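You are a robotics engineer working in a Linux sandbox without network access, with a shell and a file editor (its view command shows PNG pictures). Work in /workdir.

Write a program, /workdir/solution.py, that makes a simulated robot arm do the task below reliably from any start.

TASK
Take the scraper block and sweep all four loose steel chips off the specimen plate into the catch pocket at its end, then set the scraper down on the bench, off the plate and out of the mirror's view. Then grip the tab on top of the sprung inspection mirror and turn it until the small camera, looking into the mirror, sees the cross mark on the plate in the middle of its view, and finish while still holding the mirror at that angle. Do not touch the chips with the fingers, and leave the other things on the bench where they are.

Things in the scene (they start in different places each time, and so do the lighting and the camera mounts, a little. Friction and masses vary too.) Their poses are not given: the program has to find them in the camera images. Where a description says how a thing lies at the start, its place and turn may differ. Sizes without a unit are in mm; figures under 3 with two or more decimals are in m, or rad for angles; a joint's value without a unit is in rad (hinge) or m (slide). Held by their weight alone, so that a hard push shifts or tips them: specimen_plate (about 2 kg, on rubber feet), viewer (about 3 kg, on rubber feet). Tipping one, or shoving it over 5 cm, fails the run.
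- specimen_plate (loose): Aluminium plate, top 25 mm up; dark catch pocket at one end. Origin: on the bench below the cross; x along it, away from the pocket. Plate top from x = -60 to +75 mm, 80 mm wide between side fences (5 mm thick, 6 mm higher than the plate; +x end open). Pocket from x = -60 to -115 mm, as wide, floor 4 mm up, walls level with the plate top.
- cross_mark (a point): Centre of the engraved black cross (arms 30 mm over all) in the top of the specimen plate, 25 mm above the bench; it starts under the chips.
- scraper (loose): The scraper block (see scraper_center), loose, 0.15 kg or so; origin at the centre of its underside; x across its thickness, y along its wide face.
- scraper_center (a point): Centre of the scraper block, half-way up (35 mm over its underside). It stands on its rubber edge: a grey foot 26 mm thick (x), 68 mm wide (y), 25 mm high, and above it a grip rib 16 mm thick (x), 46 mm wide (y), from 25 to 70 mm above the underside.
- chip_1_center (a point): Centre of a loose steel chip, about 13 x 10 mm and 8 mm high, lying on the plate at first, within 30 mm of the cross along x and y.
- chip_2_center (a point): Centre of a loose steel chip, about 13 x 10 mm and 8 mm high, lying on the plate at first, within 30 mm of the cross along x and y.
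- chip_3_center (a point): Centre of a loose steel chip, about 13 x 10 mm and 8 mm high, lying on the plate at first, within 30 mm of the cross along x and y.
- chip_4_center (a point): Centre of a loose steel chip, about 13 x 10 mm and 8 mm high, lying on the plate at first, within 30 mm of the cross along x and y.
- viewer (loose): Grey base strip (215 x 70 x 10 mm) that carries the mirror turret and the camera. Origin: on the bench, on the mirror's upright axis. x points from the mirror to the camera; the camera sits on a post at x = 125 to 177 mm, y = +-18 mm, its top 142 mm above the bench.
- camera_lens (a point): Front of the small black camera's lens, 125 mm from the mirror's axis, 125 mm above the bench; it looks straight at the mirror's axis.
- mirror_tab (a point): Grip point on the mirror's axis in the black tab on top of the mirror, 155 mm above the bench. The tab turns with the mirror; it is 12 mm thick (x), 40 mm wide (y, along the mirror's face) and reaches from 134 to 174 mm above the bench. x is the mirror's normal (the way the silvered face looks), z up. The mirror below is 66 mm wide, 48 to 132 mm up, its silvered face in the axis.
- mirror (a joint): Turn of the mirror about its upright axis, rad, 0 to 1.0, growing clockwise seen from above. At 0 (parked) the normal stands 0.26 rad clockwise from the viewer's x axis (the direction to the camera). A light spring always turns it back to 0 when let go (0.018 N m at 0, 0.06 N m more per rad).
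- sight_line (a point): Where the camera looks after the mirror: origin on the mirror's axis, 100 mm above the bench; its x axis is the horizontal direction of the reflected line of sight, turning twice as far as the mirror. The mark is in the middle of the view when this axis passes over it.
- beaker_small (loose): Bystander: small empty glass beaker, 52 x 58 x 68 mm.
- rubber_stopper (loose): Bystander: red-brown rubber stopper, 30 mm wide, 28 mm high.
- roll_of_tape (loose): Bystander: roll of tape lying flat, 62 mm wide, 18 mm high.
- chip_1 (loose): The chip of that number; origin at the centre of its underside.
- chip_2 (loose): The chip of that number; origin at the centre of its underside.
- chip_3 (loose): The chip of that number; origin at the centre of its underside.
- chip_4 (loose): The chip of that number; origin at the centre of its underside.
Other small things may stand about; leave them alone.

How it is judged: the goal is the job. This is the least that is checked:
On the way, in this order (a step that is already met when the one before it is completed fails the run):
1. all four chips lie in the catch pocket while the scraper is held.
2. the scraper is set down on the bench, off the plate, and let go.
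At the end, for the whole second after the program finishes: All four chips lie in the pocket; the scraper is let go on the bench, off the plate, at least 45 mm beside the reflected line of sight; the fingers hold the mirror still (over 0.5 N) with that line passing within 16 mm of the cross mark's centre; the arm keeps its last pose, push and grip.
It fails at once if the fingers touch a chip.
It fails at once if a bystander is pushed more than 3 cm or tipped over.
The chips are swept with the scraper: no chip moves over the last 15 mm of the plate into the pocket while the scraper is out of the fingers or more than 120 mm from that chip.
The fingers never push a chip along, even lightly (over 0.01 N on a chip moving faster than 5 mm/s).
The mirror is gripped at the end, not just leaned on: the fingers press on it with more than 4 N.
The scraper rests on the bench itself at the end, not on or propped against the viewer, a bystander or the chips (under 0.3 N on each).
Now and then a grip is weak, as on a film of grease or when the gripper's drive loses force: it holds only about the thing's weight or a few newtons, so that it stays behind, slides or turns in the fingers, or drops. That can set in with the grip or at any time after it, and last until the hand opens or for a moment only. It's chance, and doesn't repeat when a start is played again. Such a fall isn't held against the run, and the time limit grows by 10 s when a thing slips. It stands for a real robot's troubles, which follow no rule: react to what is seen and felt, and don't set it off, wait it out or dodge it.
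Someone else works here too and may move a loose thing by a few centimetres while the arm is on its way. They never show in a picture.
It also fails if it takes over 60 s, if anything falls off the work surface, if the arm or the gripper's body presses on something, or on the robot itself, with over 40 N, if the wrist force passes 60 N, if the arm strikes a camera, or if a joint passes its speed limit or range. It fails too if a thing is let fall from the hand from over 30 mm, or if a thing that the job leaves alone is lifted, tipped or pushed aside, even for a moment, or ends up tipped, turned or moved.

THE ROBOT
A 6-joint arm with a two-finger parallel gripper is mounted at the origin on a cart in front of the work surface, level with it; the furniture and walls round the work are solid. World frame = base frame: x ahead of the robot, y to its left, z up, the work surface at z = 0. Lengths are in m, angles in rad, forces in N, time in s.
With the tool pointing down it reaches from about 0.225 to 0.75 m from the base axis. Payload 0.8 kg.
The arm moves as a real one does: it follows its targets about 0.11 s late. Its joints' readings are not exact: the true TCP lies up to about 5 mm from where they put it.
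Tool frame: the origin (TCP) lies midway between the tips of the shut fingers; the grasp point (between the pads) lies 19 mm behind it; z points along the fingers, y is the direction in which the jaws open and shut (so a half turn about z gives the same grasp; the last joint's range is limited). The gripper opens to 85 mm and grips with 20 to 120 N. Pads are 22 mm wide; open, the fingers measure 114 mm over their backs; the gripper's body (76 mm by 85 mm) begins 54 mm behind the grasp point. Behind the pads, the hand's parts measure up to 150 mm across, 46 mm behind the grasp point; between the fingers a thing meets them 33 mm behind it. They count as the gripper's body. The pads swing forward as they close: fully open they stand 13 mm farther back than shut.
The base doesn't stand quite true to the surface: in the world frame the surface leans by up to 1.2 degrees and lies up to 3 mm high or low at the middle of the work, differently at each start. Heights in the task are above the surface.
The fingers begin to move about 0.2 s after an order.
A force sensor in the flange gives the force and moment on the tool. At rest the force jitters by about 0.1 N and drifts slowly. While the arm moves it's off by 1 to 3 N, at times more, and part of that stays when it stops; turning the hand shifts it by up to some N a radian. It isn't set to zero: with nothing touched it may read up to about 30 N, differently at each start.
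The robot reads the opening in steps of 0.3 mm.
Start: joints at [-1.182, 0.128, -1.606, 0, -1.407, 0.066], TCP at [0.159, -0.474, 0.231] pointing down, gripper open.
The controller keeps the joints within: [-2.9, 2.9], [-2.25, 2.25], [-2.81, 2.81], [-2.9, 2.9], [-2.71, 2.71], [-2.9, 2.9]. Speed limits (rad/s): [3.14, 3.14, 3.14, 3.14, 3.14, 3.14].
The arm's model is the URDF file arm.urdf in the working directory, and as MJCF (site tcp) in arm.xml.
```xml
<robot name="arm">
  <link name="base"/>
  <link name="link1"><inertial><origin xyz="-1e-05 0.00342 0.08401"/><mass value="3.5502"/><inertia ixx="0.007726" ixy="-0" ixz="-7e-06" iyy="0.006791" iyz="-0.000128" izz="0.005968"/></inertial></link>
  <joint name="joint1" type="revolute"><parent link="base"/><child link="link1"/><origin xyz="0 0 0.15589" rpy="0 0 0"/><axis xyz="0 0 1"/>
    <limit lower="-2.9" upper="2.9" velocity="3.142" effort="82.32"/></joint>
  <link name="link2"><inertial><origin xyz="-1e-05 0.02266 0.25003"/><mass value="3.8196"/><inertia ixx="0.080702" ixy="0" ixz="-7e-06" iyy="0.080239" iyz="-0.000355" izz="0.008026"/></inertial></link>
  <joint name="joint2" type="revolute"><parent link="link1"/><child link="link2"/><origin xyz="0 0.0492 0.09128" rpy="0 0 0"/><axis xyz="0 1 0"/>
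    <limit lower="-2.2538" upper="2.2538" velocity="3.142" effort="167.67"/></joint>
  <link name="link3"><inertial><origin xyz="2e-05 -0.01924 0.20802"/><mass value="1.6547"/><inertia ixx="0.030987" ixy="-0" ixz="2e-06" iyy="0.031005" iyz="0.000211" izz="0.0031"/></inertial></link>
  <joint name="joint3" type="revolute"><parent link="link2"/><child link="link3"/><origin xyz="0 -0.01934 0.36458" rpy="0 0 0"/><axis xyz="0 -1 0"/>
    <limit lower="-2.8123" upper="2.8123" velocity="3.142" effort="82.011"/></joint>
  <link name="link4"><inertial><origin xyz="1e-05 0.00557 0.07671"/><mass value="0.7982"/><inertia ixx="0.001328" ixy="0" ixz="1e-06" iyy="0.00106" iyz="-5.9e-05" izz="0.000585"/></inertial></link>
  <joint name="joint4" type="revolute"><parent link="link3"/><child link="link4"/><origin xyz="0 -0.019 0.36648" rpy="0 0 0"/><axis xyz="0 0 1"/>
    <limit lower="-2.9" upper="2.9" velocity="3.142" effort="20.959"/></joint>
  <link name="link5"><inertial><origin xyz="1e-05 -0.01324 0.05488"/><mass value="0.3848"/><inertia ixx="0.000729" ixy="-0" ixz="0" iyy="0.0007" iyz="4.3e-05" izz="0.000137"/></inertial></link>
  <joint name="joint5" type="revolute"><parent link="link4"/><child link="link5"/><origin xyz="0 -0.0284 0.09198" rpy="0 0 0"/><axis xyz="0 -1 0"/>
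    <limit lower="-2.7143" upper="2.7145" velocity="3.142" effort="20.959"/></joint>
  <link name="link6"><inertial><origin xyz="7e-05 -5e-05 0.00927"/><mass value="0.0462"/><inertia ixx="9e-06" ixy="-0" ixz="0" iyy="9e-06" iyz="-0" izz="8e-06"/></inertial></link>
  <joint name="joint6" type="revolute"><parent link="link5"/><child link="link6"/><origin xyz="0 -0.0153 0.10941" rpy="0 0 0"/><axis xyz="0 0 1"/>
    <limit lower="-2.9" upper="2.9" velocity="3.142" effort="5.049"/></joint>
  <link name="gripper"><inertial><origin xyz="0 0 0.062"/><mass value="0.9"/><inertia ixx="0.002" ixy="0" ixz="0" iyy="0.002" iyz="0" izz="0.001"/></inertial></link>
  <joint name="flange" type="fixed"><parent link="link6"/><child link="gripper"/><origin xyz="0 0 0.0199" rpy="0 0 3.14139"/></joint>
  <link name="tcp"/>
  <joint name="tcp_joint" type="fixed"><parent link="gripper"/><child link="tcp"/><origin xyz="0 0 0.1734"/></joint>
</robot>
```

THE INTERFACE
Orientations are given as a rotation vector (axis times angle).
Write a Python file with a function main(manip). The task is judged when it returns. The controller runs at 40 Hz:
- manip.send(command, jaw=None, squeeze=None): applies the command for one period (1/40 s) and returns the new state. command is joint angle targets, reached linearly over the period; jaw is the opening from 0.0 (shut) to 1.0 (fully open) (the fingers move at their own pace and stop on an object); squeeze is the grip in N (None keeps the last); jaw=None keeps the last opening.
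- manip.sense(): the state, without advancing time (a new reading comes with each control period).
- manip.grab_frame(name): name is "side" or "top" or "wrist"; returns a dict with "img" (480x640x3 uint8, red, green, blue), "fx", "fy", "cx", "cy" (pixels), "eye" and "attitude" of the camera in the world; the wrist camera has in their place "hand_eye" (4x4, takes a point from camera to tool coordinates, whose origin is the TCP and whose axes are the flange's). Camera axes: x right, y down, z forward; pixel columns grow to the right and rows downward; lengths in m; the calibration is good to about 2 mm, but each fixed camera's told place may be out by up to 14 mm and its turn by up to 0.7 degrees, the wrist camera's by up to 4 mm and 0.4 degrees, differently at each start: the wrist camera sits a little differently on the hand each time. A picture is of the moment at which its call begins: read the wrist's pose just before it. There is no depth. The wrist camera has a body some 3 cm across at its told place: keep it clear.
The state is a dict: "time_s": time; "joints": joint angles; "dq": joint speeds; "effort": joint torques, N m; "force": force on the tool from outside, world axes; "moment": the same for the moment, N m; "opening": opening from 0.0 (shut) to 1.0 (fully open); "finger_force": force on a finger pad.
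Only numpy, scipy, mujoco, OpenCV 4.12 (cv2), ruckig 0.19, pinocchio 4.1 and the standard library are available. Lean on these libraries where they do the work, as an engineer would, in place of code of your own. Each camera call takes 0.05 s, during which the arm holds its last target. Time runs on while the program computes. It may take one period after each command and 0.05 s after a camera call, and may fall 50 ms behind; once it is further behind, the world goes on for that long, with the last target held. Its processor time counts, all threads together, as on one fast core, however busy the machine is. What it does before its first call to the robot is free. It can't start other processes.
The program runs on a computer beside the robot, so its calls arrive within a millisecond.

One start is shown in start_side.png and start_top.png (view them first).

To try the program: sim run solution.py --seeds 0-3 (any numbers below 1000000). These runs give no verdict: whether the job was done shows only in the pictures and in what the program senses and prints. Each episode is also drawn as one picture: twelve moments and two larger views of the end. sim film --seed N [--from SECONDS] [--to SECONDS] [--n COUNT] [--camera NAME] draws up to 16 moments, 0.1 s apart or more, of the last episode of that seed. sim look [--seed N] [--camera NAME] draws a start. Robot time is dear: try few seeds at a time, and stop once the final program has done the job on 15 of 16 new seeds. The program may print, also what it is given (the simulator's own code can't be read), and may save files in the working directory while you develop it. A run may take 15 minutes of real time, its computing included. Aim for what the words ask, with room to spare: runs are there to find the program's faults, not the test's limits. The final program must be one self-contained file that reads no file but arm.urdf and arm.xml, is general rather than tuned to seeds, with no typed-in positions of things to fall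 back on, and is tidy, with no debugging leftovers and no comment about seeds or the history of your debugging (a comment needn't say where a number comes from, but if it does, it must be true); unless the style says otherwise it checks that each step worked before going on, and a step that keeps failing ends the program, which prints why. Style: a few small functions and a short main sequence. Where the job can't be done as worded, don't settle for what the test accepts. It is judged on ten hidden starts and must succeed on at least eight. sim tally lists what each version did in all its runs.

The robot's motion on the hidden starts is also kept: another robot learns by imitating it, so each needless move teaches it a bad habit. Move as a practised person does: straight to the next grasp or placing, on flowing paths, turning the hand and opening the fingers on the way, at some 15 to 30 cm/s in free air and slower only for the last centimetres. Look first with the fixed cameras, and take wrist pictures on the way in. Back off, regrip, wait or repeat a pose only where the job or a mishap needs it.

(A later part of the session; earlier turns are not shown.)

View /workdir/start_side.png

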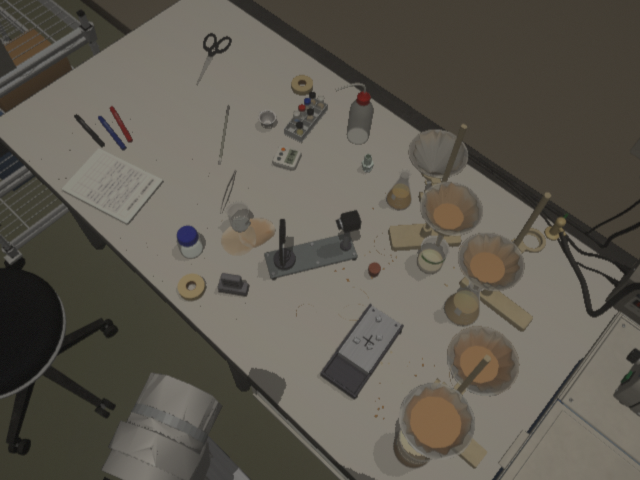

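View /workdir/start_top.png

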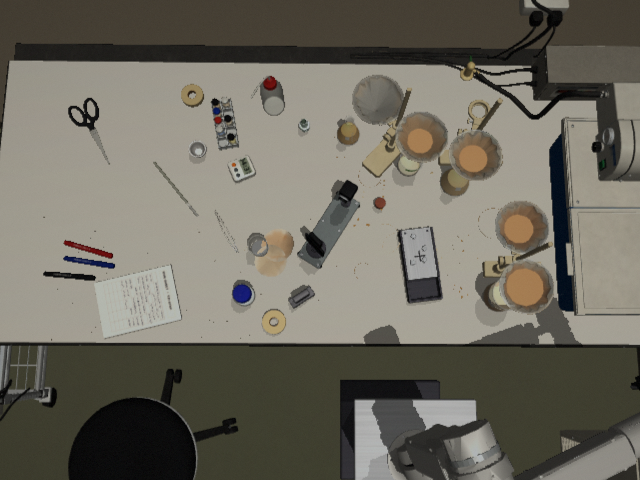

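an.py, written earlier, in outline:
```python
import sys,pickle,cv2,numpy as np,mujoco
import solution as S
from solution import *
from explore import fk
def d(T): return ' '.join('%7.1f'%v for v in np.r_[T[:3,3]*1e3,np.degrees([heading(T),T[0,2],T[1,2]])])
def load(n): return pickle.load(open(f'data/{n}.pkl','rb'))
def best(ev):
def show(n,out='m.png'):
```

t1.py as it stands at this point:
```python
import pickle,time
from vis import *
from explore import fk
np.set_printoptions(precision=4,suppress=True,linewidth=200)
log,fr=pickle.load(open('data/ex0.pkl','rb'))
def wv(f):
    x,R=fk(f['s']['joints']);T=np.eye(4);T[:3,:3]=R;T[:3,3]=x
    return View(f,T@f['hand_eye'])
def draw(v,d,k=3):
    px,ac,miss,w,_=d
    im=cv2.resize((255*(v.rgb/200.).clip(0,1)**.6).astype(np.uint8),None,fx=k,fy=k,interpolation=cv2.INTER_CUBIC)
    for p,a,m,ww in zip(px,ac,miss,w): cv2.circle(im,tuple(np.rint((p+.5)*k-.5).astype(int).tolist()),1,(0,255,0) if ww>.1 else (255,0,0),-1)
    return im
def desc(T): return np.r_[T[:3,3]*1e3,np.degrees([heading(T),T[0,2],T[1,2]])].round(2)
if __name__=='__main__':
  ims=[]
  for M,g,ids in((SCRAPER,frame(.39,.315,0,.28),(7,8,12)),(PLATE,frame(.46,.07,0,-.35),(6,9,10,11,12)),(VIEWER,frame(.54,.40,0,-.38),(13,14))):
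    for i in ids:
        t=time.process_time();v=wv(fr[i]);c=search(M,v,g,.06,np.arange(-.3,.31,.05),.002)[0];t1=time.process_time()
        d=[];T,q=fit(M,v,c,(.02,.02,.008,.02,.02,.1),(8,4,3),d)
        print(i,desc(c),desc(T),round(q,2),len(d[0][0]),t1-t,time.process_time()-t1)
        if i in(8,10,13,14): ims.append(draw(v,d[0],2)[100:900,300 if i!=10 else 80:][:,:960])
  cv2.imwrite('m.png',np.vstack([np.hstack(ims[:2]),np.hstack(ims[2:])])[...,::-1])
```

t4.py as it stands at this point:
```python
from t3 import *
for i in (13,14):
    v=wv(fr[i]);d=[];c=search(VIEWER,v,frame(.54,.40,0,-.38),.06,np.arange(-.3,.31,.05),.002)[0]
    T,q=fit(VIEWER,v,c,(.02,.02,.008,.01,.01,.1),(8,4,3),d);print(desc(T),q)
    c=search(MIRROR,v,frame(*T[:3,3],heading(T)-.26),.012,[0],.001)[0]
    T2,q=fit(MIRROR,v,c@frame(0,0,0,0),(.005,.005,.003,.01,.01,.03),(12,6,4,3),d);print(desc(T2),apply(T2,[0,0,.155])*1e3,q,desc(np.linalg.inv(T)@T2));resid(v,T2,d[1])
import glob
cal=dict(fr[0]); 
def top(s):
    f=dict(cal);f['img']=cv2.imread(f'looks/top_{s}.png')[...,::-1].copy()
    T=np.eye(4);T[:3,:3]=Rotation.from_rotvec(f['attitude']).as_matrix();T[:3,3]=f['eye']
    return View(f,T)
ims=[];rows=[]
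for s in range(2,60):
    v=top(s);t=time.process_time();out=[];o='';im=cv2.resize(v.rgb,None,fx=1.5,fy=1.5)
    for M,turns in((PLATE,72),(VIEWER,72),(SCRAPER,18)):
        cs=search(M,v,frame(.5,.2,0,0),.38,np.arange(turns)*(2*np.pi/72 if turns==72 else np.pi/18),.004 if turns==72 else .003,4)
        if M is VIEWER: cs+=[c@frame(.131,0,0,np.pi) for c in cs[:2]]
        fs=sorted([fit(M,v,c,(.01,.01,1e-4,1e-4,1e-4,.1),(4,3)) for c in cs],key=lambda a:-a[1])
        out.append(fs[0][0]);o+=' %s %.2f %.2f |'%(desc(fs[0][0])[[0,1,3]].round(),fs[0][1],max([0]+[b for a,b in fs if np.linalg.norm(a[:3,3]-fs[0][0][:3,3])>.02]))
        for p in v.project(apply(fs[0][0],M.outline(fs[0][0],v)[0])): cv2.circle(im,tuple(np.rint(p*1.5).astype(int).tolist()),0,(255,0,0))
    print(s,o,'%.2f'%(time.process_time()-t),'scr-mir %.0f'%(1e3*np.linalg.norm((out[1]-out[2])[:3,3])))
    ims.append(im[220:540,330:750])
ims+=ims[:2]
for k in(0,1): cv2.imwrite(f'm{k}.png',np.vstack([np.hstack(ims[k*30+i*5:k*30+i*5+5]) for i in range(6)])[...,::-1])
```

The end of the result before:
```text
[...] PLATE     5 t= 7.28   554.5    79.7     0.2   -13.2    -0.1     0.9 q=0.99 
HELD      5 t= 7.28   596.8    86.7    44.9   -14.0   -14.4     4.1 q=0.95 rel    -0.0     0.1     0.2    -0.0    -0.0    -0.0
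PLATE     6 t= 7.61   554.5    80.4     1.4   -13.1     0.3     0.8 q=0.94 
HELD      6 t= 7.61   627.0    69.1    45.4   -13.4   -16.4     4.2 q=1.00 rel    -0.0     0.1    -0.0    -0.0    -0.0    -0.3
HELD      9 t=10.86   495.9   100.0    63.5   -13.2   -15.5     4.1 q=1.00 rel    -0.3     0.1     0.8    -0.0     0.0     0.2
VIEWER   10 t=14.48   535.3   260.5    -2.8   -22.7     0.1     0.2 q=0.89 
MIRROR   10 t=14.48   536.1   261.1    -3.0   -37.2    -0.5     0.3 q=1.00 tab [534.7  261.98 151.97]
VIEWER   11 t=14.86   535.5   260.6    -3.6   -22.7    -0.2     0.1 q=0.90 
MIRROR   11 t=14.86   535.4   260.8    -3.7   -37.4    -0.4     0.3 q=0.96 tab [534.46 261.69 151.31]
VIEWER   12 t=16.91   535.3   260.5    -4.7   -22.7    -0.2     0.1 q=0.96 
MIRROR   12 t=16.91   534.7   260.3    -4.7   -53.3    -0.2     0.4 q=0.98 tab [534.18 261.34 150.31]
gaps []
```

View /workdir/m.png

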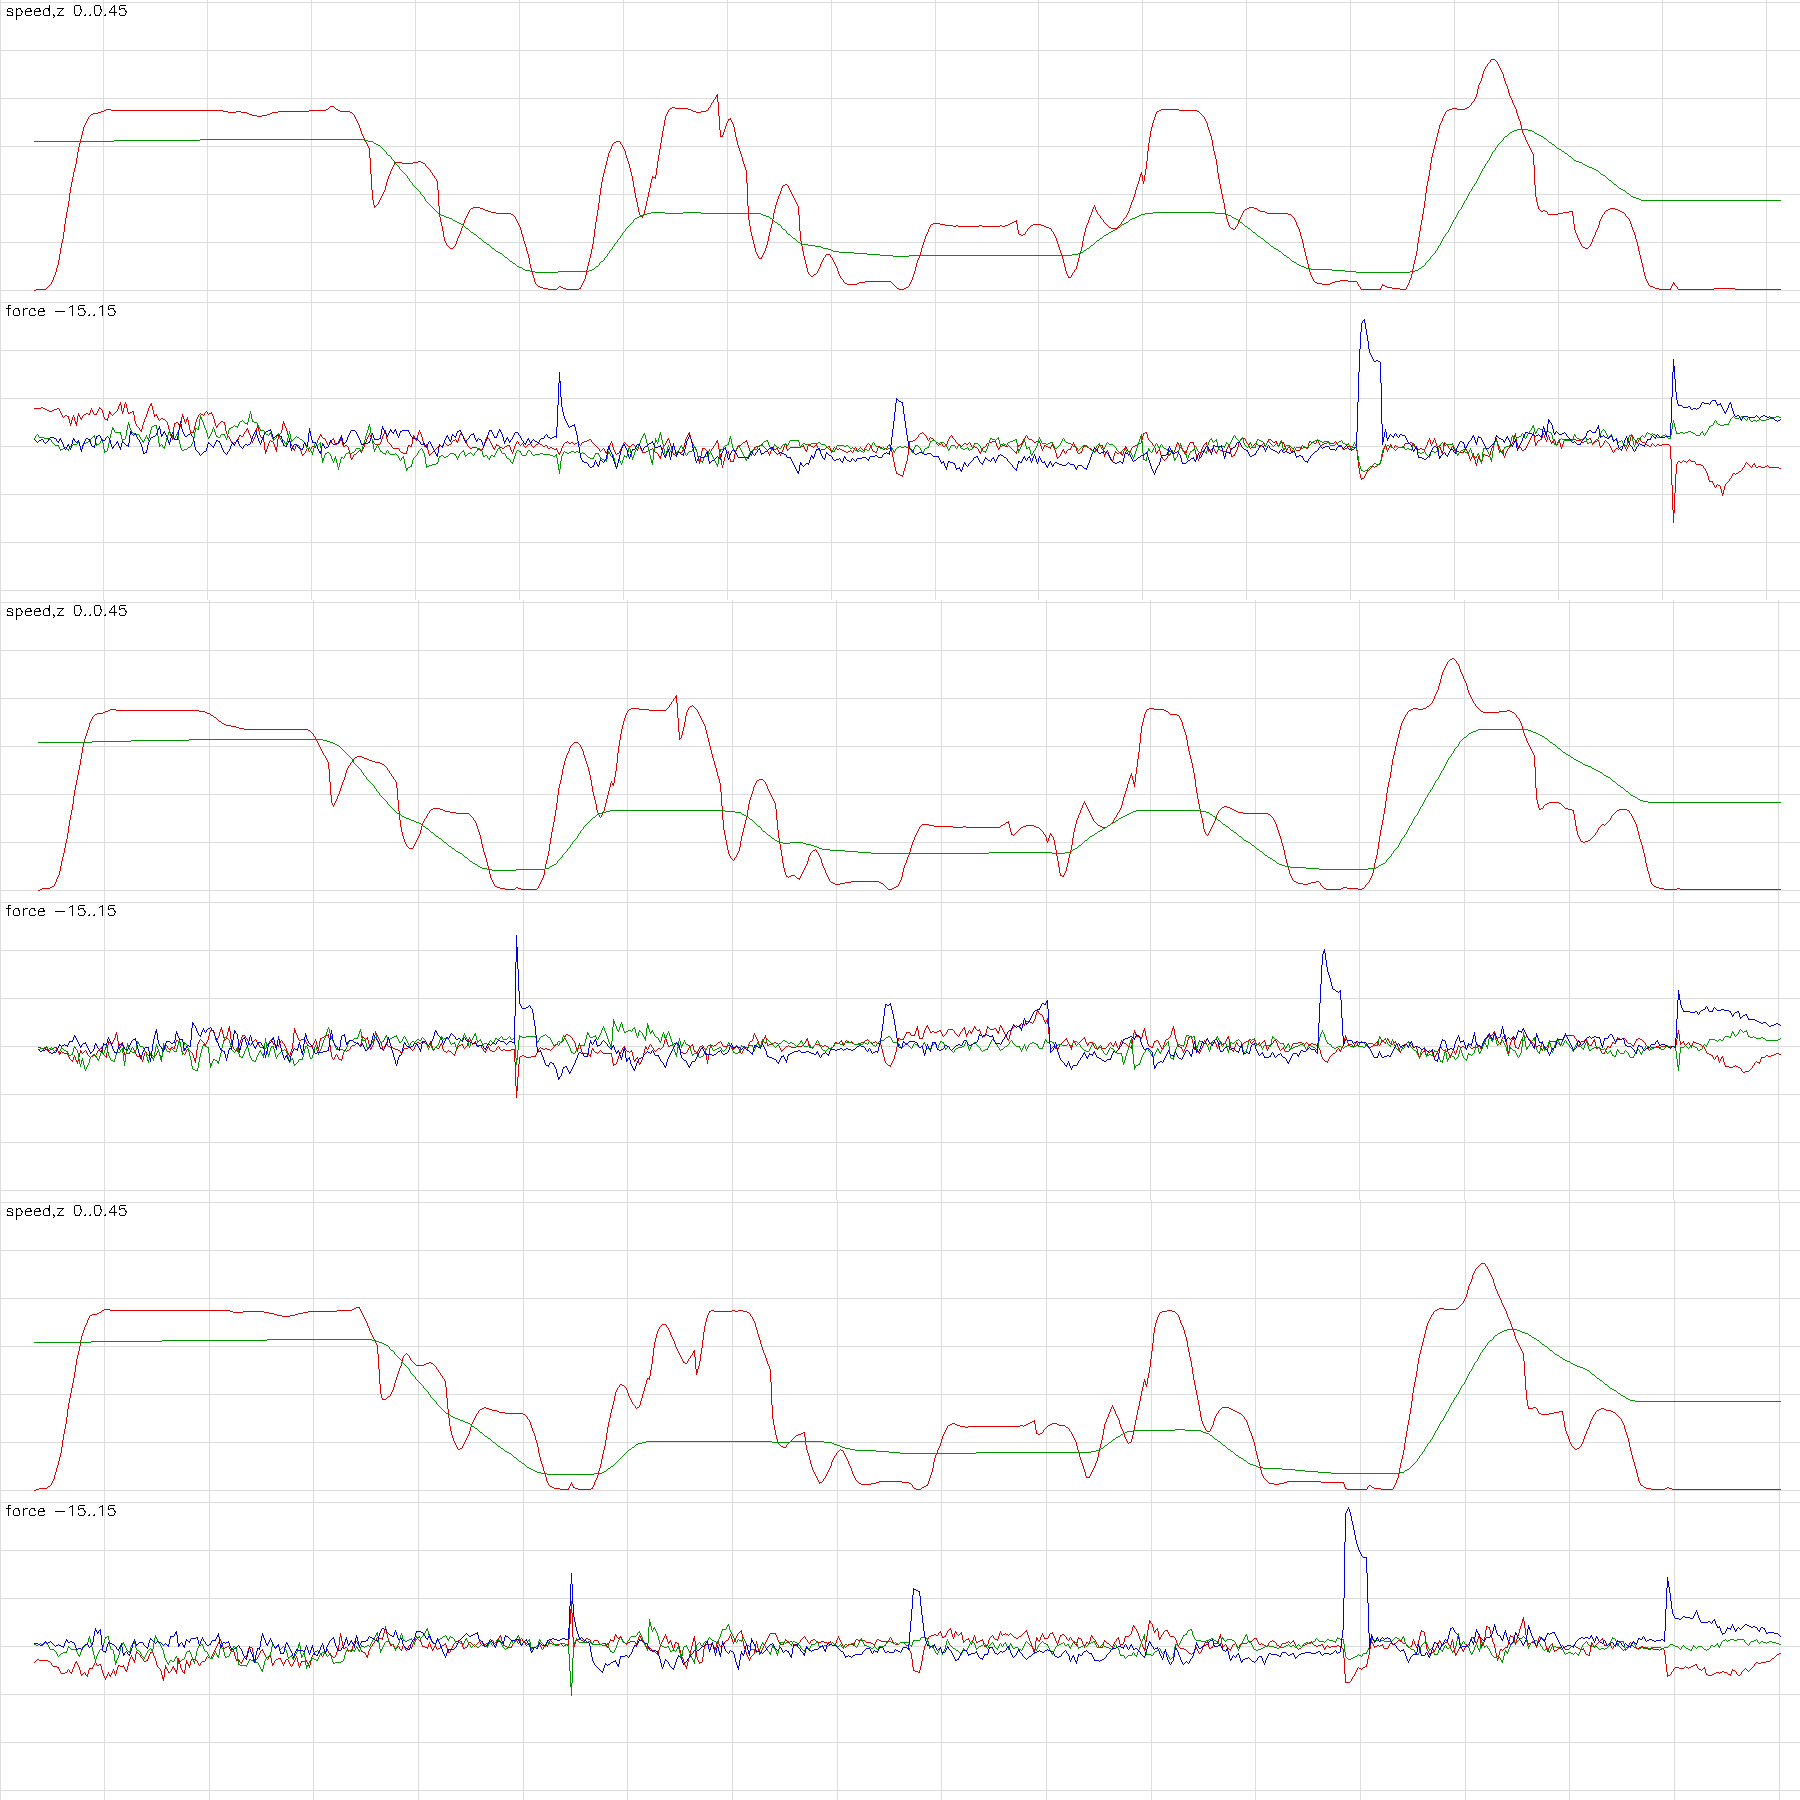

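```bash
cd /workdir; cat > aimchk.py <<'E'
from an import *
import glob
def theta(V,P):
    v=P[:2,3]-V[:2,3];a=heading(V)-np.arctan2(v[1],v[0]);return a/2-.26,np.linalg.norm(v)
L=pickle.load(open('data/layouts.pkl','rb'))
print(np.sort([np.degrees(theta(o[1],o[0])[0]) for o in L.values()]).round(1))
r=[]
for f in sorted(glob.glob('data/r*.pkl')):
    log,fr,ev=load(f[5:-4]);b=best(ev)
    g=lambda n,top:[e[6] for e in b if e[0]==n and (e[1]==0)==top and e[7]>.8]
    if not(g('VIEWER',False) and g('PLATE',False)) or int(f[6:-4])<215391000: continue
    # top poses may have been shifted in place only in z
    t,D=theta(g('VIEWER',True)[0],g('PLATE',True)[0]);w,_=theta(g('VIEWER',False)[-1],g('PLATE',False)[-1])
    m=heading(g('VIEWER',False)[-1])-.26-heading(g('MIRROR',False)[-1])
    r.append([2e3*D*(m-t),2e3*D*(m-w)]);print(f,np.degrees([t,w,m]),round(D,2),np.array(r[-1]))
print(np.mean(r,0),np.std(r,0))
E
python3 aimchk.py
```

```text
[-1.9  3.2  7.6  8.5  8.6 10.  10.3 11.  11.3 12.1 12.3 13.2 13.6 13.7 14.  14.  14.2 14.2 14.3 14.3 15.5 16.1 16.2 16.3 16.7 16.9 17.1 17.1 17.7 18.2 18.7 18.8 19.3 19.4 19.7 19.9 19.9 20.  20.4
 20.5 20.5 21.1 21.1 21.2 21.2 21.9 22.2 22.2 22.3 23.1 23.1 24.6 24.8 25.8 26.  26.7 30.9 33.4]
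data/r215391462.pkl [16.71 16.62 16.36] 0.27 [-3.28 -2.46]
data/r215393307.pkl [14.07 13.6  13.45] 0.27 [-5.99 -1.46]
data/r215395086.pkl [25.01 24.81 24.33] 0.18 [-4.3  -2.99]
data/r215422446.pkl [21.34 21.02 20.69] 0.37 [-8.44 -4.31]
data/r215710934.pkl [17.6  17.11 17.35] 0.31 [-2.71  2.56]
data/r215719674.pkl [19.94 19.65 19.48] 0.48 [-7.52 -2.77]
Traceback (most recent call last):
  File "/workdir/aimchk.py", line 13, in <module>
    t,D=theta(g('VIEWER',True)[0],g('PLATE',True)[0]);w,_=theta(g('VIEWER',False)[-1],g('PLATE',False)[-1])
              ~~~~~~~~~~~~~~~~^^^
IndexError: list index out of range
```

```bash
cd /workdir; sed -i 's/e\[7\]>.8\]/e[7]>.6]/' aimchk.py; python3 aimchk.py | tail -22; grep -A4 -h VIEWER last.txt | head -0; python3 an.py r215720277 | head -3
```

```text
[-1.9  3.2  7.6  8.5  8.6 10.  10.3 11.  11.3 12.1 12.3 13.2 13.6 13.7 14.  14.  14.2 14.2 14.3 14.3 15.5 16.1 16.2 16.3 16.7 16.9 17.1 17.1 17.7 18.2 18.7 18.8 19.3 19.4 19.7 19.9 19.9 20.  20.4
 20.5 20.5 21.1 21.1 21.2 21.2 21.9 22.2 22.2 22.3 23.1 23.1 24.6 24.8 25.8 26.  26.7 30.9 33.4]
data/r215391462.pkl [16.71 16.62 16.36] 0.27 [-3.28 -2.46]
data/r215393307.pkl [14.07 13.6  13.45] 0.27 [-5.99 -1.46]
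data/r215395086.pkl [25.01 24.81 24.33] 0.18 [-4.3  -2.99]
PLATE     0 t= 0.00   524.6   -33.7    -0.0   -19.0    -0.0    -0.0 q=1.00 
VIEWER    0 t= 0.00   538.0   205.4     0.0   -23.2     0.0     0.0 q=0.71 
SCRAPER   0 t= 0.00   305.5   287.5     0.0     4.3     0.0     0.0 q=0.99 
Traceback (most recent call last):
  File "/workdir/aimchk.py", line 14, in <module>
    m=heading(g('VIEWER',False)[-1])-.26-heading(g('MIRROR',False)[-1])
                                                 ~~~~~~~~~~~~~~~~~^^^^
IndexError: list index out of range
```

```bash
cd /workdir; sed -i "s/if not(g('VIEWER',False)/if not(g('MIRROR',False) and g('VIEWER',False)/" aimchk.py; python3 aimchk.py | tail -18
for s in $(seq 100 159); do sim look --seed $s --camera top | awk '{print $2}' | xargs -I{} cp {} looks/n_$s.png; done
cat > tops.py <<'E'
from an import *
import glob,time
cal=dict(pickle.load(open('data/ex0.pkl','rb'))[1][0]);ims=[]
_fit=S.fit;rec=[]
def fit2(m,*a):
    r=_fit(m,*a);rec.append((m,*r));return r
S.fit=fit2
files=[f'looks/top_{s}.png' for s in range(2,60)]+sorted(glob.glob('looks/n_*'))
for f in files:
    rec.clear();shot=dict(cal,img=cv2.imread(f)[...,::-1].copy())
    try: sc=Scene(shot)
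    except Failure as e: print(f,e);continue
    o=[]
    for M,T in((PLATE,sc.plate),(VIEWER,sc.viewer),(SCRAPER,sc.scraper)):
        qs=[(q,np.linalg.norm(t[:2,3]-T[:2,3])) for m,t,q in rec if m is M];o+=[max([q for q,dd in qs if dd<.02]),max([0]+[q for q,dd in qs if dd>.02])]
    o=np.array(o);start=apply(sc.plate,[.07,0,0])[:2];end=apply(sc.plate,[-.06,0,0])[:2]
    p=sc.free_place(end,True);via=sc.detour(sc.scraper[:2,3],start);room=sc.room.ravel()[np.linalg.norm(sc.places-p,axis=2).argmin()]
    v=sc.cross[:2]-sc.viewer[:2,3];th=np.degrees((heading(sc.viewer)-np.arctan2(v[1],v[0]))/2-.26)
    flag=(o[::2]-o[1::2]).min()<.15 or o[::2].min()<.8 or room<.06 or not -45<np.degrees(heading(sc.viewer))<-15 or th<3 or not .27<sc.edge<.335
    if flag: print(f,o,'room %.3f edge %.3f th %.1f'%(room,sc.edge,th),d(sc.viewer))
    im=sc.map.copy();im[sc.room==0]=im[sc.room==0]//2+np.array([0,0,120],np.uint8)
    px=lambda a:tuple(np.rint((a[::-1]-sc.places[0,0][::-1])/sc.CELL).astype(int).tolist())
    low=sc.clear(sc.scraper[:2,3],via) and sc.clear(via,start)
    cv2.polylines(im,[np.array([px(sc.scraper[:2,3]),px(via),px(start)])],False,(0,255,0) if low else (255,255,0));cv2.circle(im,px(p),12,(255,0,0),1);cv2.line(im,px(sc.viewer[:2,3]),px(sc.cross[:2]),(255,0,255))
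    im=np.ascontiguousarray(im[50:210,140:380][::-1,::-1]);cv2.putText(im,f[6:-4],(2,12),0,.4,(255,0,0));ims.append(im)
ims+=[ims[0]*0]*(128-len(ims))
for k in(0,1): cv2.imwrite(f'm{k}.png',np.vstack([np.hstack(ims[k*64+i*8:k*64+i*8+8]) for i in range(8)])[...,::-1])
E
python3 tops.py
```

View /workdir/m1.png

```text
 20.5 20.5 21.1 21.1 21.2 21.2 21.9 22.2 22.2 22.3 23.1 23.1 24.6 24.8 25.8 26.  26.7 30.9 33.4]
data/r215391462.pkl [16.71 16.62 16.36] 0.27 [-3.28 -2.46]
data/r215393307.pkl [14.07 13.6  13.45] 0.27 [-5.99 -1.46]
data/r215395086.pkl [25.01 24.81 24.33] 0.18 [-4.3  -2.99]
data/r215422446.pkl [21.34 21.02 20.69] 0.37 [-8.44 -4.31]
data/r215710934.pkl [17.6  17.11 17.35] 0.31 [-2.71  2.56]
data/r215719674.pkl [19.94 19.65 19.48] 0.48 [-7.52 -2.77]
data/r215720277.pkl [20.12 19.8  19.89] 0.24 [-1.95  0.71]
data/r215724496.pkl [21.14 20.72 20.77] 0.45 [-5.93  0.73]
data/r215752057.pkl [14.61 14.14 14.56] 0.29 [-0.54  4.24]
data/r215766490.pkl [12.47 12.08 12.36] 0.3 [-1.19  2.92]
data/r216044417.pkl [18.37 18.59 18.63] 0.39 [3.47 0.52]
data/r216047640.pkl [8.88 8.67 8.82] 0.24 [-0.47  1.27]
data/r216049680.pkl [11.68 11.17 11.22] 0.36 [-5.83  0.58]
data/r216050468.pkl [14.23 14.12 14.11] 0.35 [-1.46 -0.09]
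data/r216073281.pkl [-1.84 -2.1  -1.5 ] 0.26 [3.08 5.44]
data/r216075511.pkl [16.01 15.71 15.69] 0.18 [-2.03 -0.12]
[-2.82  0.3 ] [3.31 2.6 ]
looks/top_2.png [0.99 0.55 0.96 0.84 0.95 0.63] room 0.066 edge 0.327 th 22.4   530.7   224.3    -0.0   -24.1    -0.0     0.0
looks/top_5.png [0.99 0.   0.97 0.85 0.86 0.38] room 0.065 edge 0.309 th 20.6   563.2   393.4    -0.0   -21.8    -0.0     0.0
looks/top_8.png [1.   0.   0.98 0.85 0.99 0.4 ] room 0.098 edge 0.309 th 17.2   535.1   331.0     0.0   -30.6     0.0    -0.0
looks/top_11.png [1.   0.   0.79 0.67 0.99 0.  ] room 0.076 edge 0.285 th 20.0   552.2   215.7     0.0   -24.5    -0.0     0.0
looks/top_13.png [1.   0.   0.96 0.81 1.   0.  ] room 0.079 edge 0.333 th 22.3   632.6   310.3     0.0   -26.4    -0.0     0.0
looks/top_15.png [0.99 0.   0.95 0.87 0.93 0.56] room 0.065 edge 0.297 th 22.3   510.5   350.2     0.0   -20.9     0.0    -0.0
looks/top_17.png [1.   0.   0.96 0.88 1.   0.44] room 0.078 edge 0.297 th 26.8   550.6   399.7     0.0   -21.4     0.0    -0.0
looks/top_19.png [0.99 0.   0.97 0.86 0.9  0.47] room 0.084 edge 0.324 th 18.7   553.6   267.7     0.0   -34.4     0.0    -0.0
looks/top_20.png [0.99 0.   0.96 0.88 1.   0.51] room 0.075 edge 0.315 th 14.3   521.4   342.9    -0.0   -20.0    -0.0     0.0
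looks/top_21.png [1.   0.   0.99 0.88 1.   0.38] room 0.076 edge 0.315 th 10.1   535.1   166.1    -0.0   -28.3     0.0     0.0
looks/top_22.png [0.98 0.   0.78 0.58 0.99 0.68] room 0.070 edge 0.324 th 20.6   593.1   354.1     0.0   -33.5    -0.0    -0.0
looks/top_24.png [1.   0.   0.95 0.82 0.99 0.41] room 0.079 edge 0.294 th 10.4   568.6   325.3    -0.0   -30.1    -0.0    -0.0
looks/top_25.png [0.97 0.63 1.   0.82 1.   0.58] room 0.039 edge 0.315 th 7.6   566.3   357.1    -0.0   -36.9    -0.0    -0.0
looks/top_26.png [1.   0.   0.93 0.84 1.   0.46] room 0.075 edge 0.321 th 13.7   521.3   366.4     0.0   -37.6     0.0     0.0
looks/top_27.png [0.99 0.64 0.82 0.67 0.99 0.85] room 0.035 edge 0.318 th 11.2   610.6   292.7     0.0   -39.5    -0.0    -0.0
looks/top_29.png [0.89 0.   0.97 0.86 0.99 0.5 ] room 0.080 edge 0.324 th 8.6   554.3   346.7    -0.0   -23.8    -0.0    -0.0
looks/top_30.png [1.   0.   0.99 0.87 0.97 0.65] room 0.080 edge 0.312 th -1.9   500.4   391.5     0.0   -32.7     0.0    -0.0
looks/top_31.png [1.   0.   0.96 0.85 1.   0.49] room 0.079 edge 0.294 th 23.2   572.7   341.9    -0.0   -27.8    -0.0     0.0
looks/top_34.png [1.   0.54 1.   0.86 0.99 0.61] room 0.076 edge 0.306 th 12.3   553.3   277.6     0.0   -38.4    -0.0    -0.0
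looks/top_35.png [1.   0.   0.98 0.88 1.   0.  ] room 0.078 edge 0.288 th 12.3   528.3   351.6     0.0   -33.9    -0.0     0.0
looks/top_37.png [1.   0.   0.97 0.81 0.76 0.65] room 0.076 edge 0.306 th 16.3   567.2   211.1     0.0   -21.3    -0.0    -0.0
looks/top_41.png [1.   0.59 0.95 0.82 1.   0.  ] room 0.084 edge 0.327 th 14.3   583.4   374.5    -0.0   -29.0    -0.0     0.0
looks/top_44.png [0.98 0.   0.98 0.87 0.99 0.47] room 0.077 edge 0.288 th 24.6   609.1   315.9     0.0   -40.0     0.0     0.0
looks/top_45.png [1.   0.   0.96 0.85 1.   0.49] room 0.078 edge 0.324 th 26.0   569.8   165.1     0.0   -24.1    -0.0    -0.0
looks/top_46.png [0.99 0.   0.95 0.83 0.99 0.  ] room 0.075 edge 0.312 th 8.7   583.0   338.5    -0.0   -33.3    -0.0     0.0
looks/top_49.png [1.   0.72 0.97 0.81 0.99 0.53] room 0.053 edge 0.324 th 30.9   561.5   364.6     0.0   -23.5     0.0     0.0
looks/top_54.png [1.   0.64 0.99 0.79 1.   0.41] room 0.044 edge 0.312 th 19.5   549.4   247.4    -0.0   -34.6    -0.0     0.0
looks/top_57.png [0.99 0.   0.96 0.86 0.99 0.81] room 0.079 edge 0.315 th 3.4   556.8   304.4     0.0   -35.2    -0.0    -0.0
looks/n_101.png [0.96 0.57 0.98 0.84 0.99 0.44] room 0.078 edge 0.300 th 21.0   523.1   257.4    -0.0   -32.2    -0.0    -0.0
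looks/n_102.png [0.99 0.   0.96 0.85 0.92 0.54] room 0.057 edge 0.324 th 21.7   585.5   310.1    -0.0   -34.7    -0.0     0.0
looks/n_103.png [1.   0.   0.97 0.83 1.   0.39] room 0.079 edge 0.294 th 7.9   586.3   324.4     0.0   -38.1     0.0     0.0
looks/n_104.png [1.   0.6  0.97 0.88 1.   0.  ] room 0.079 edge 0.318 th 17.6   548.2   345.9     0.0   -29.6     0.0     0.0
looks/n_106.png [0.99 0.   0.99 0.86 0.99 0.  ] room 0.077 edge 0.291 th 9.9   538.6   394.2     0.0   -32.7     0.0    -0.0
looks/n_109.png [1.   0.   0.97 0.86 0.99 0.32] room 0.076 edge 0.285 th 9.8   506.1   349.2     0.0   -23.0     0.0    -0.0
looks/n_117.png [1.   0.   0.91 0.8  0.98 0.  ] room 0.051 edge 0.309 th 13.1   531.1   406.3    -0.0   -27.3    -0.0     0.0
looks/n_123.png [0.9  0.   0.91 0.64 0.99 0.  ] room 0.054 edge 0.321 th 27.3   621.8   293.1     0.0   -26.5     0.0    -0.0
looks/n_124.png [1.   0.   0.96 0.87 1.   0.  ] room 0.081 edge 0.291 th 18.9   519.9   351.4    -0.0   -31.4     0.0     0.0
looks/n_126.png [0.99 0.   0.93 0.81 1.   0.44] room 0.078 edge 0.324 th 22.9   603.7   316.9     0.0   -21.3     0.0    -0.0
looks/n_129.png [0.92 0.   0.91 0.77 0.99 0.67] room 0.115 edge 0.285 th 22.9   583.7   367.7     0.0   -22.6    -0.0    -0.0
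looks/n_131.png [0.99 0.   0.92 0.78 0.97 0.45] room 0.078 edge 0.324 th 20.7   541.1   311.9     0.0   -28.5    -0.0    -0.0
looks/n_132.png [1.   0.   0.97 0.82 1.   0.39] room 0.077 edge 0.315 th 11.5   569.9   374.2     0.0   -36.5    -0.0    -0.0
looks/n_134.png [1.   0.   0.98 0.85 0.96 0.  ] room 0.075 edge 0.291 th 7.6   509.4   239.9     0.0   -27.9     0.0     0.0
looks/n_137.png [1.   0.   1.   0.89 1.   0.47] room 0.076 edge 0.321 th 10.7   525.1   306.5     0.0   -38.4     0.0    -0.0
looks/n_140.png [0.99 0.59 0.84 0.79 1.   0.92] room 0.061 edge 0.309 th 14.9   530.6   332.0     0.0   -25.5     0.0    -0.0
looks/n_146.png [0.96 0.   0.98 0.86 0.82 0.  ] room 0.075 edge 0.321 th 10.8   538.9   276.2    -0.0   -29.3    -0.0    -0.0
looks/n_147.png [0.93 0.   0.95 0.86 1.   0.65] room 0.078 edge 0.303 th 18.5   516.7   357.5     0.0   -23.8     0.0    -0.0
looks/n_148.png [0.97 0.   0.98 0.88 0.88 0.  ] room 0.097 edge 0.321 th 6.3   529.4   324.7    -0.0   -37.6     0.0     0.0
looks/n_149.png [1.   0.   0.92 0.78 1.   0.33] room 0.087 edge 0.297 th 20.4   598.7   281.1     0.0   -35.5    -0.0    -0.0
looks/n_150.png [0.99 0.   0.95 0.87 1.   0.39] room 0.080 edge 0.303 th 17.1   514.3   311.3     0.0   -30.6    -0.0     0.0
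looks/n_151.png [0.99 0.   0.94 0.79 0.99 0.74] room 0.081 edge 0.324 th 19.1   570.4   317.3    -0.0   -37.3    -0.0    -0.0
looks/n_153.png [0.88 0.   1.   0.86 0.96 0.55] room 0.087 edge 0.297 th 21.5   533.6   363.6     0.0   -29.0     0.0    -0.0
looks/n_154.png [1.   0.7  0.88 0.76 0.85 0.57] room 0.079 edge 0.300 th 24.2   605.3   289.1     0.0   -28.8    -0.0    -0.0
looks/n_155.png [0.99 0.   0.94 0.8  1.   0.66] room 0.063 edge 0.303 th 20.0   580.1   348.4     0.0   -34.2     0.0    -0.0
looks/n_156.png [0.98 0.   0.96 0.74 1.   0.43] room 0.052 edge 0.297 th 28.0   590.2   396.2    -0.0   -27.3    -0.0     0.0
looks/n_157.png [1.   0.   0.97 0.87 0.91 0.  ] room 0.077 edge 0.303 th 11.3   509.0   404.3     0.0   -20.7     0.0    -0.0
```

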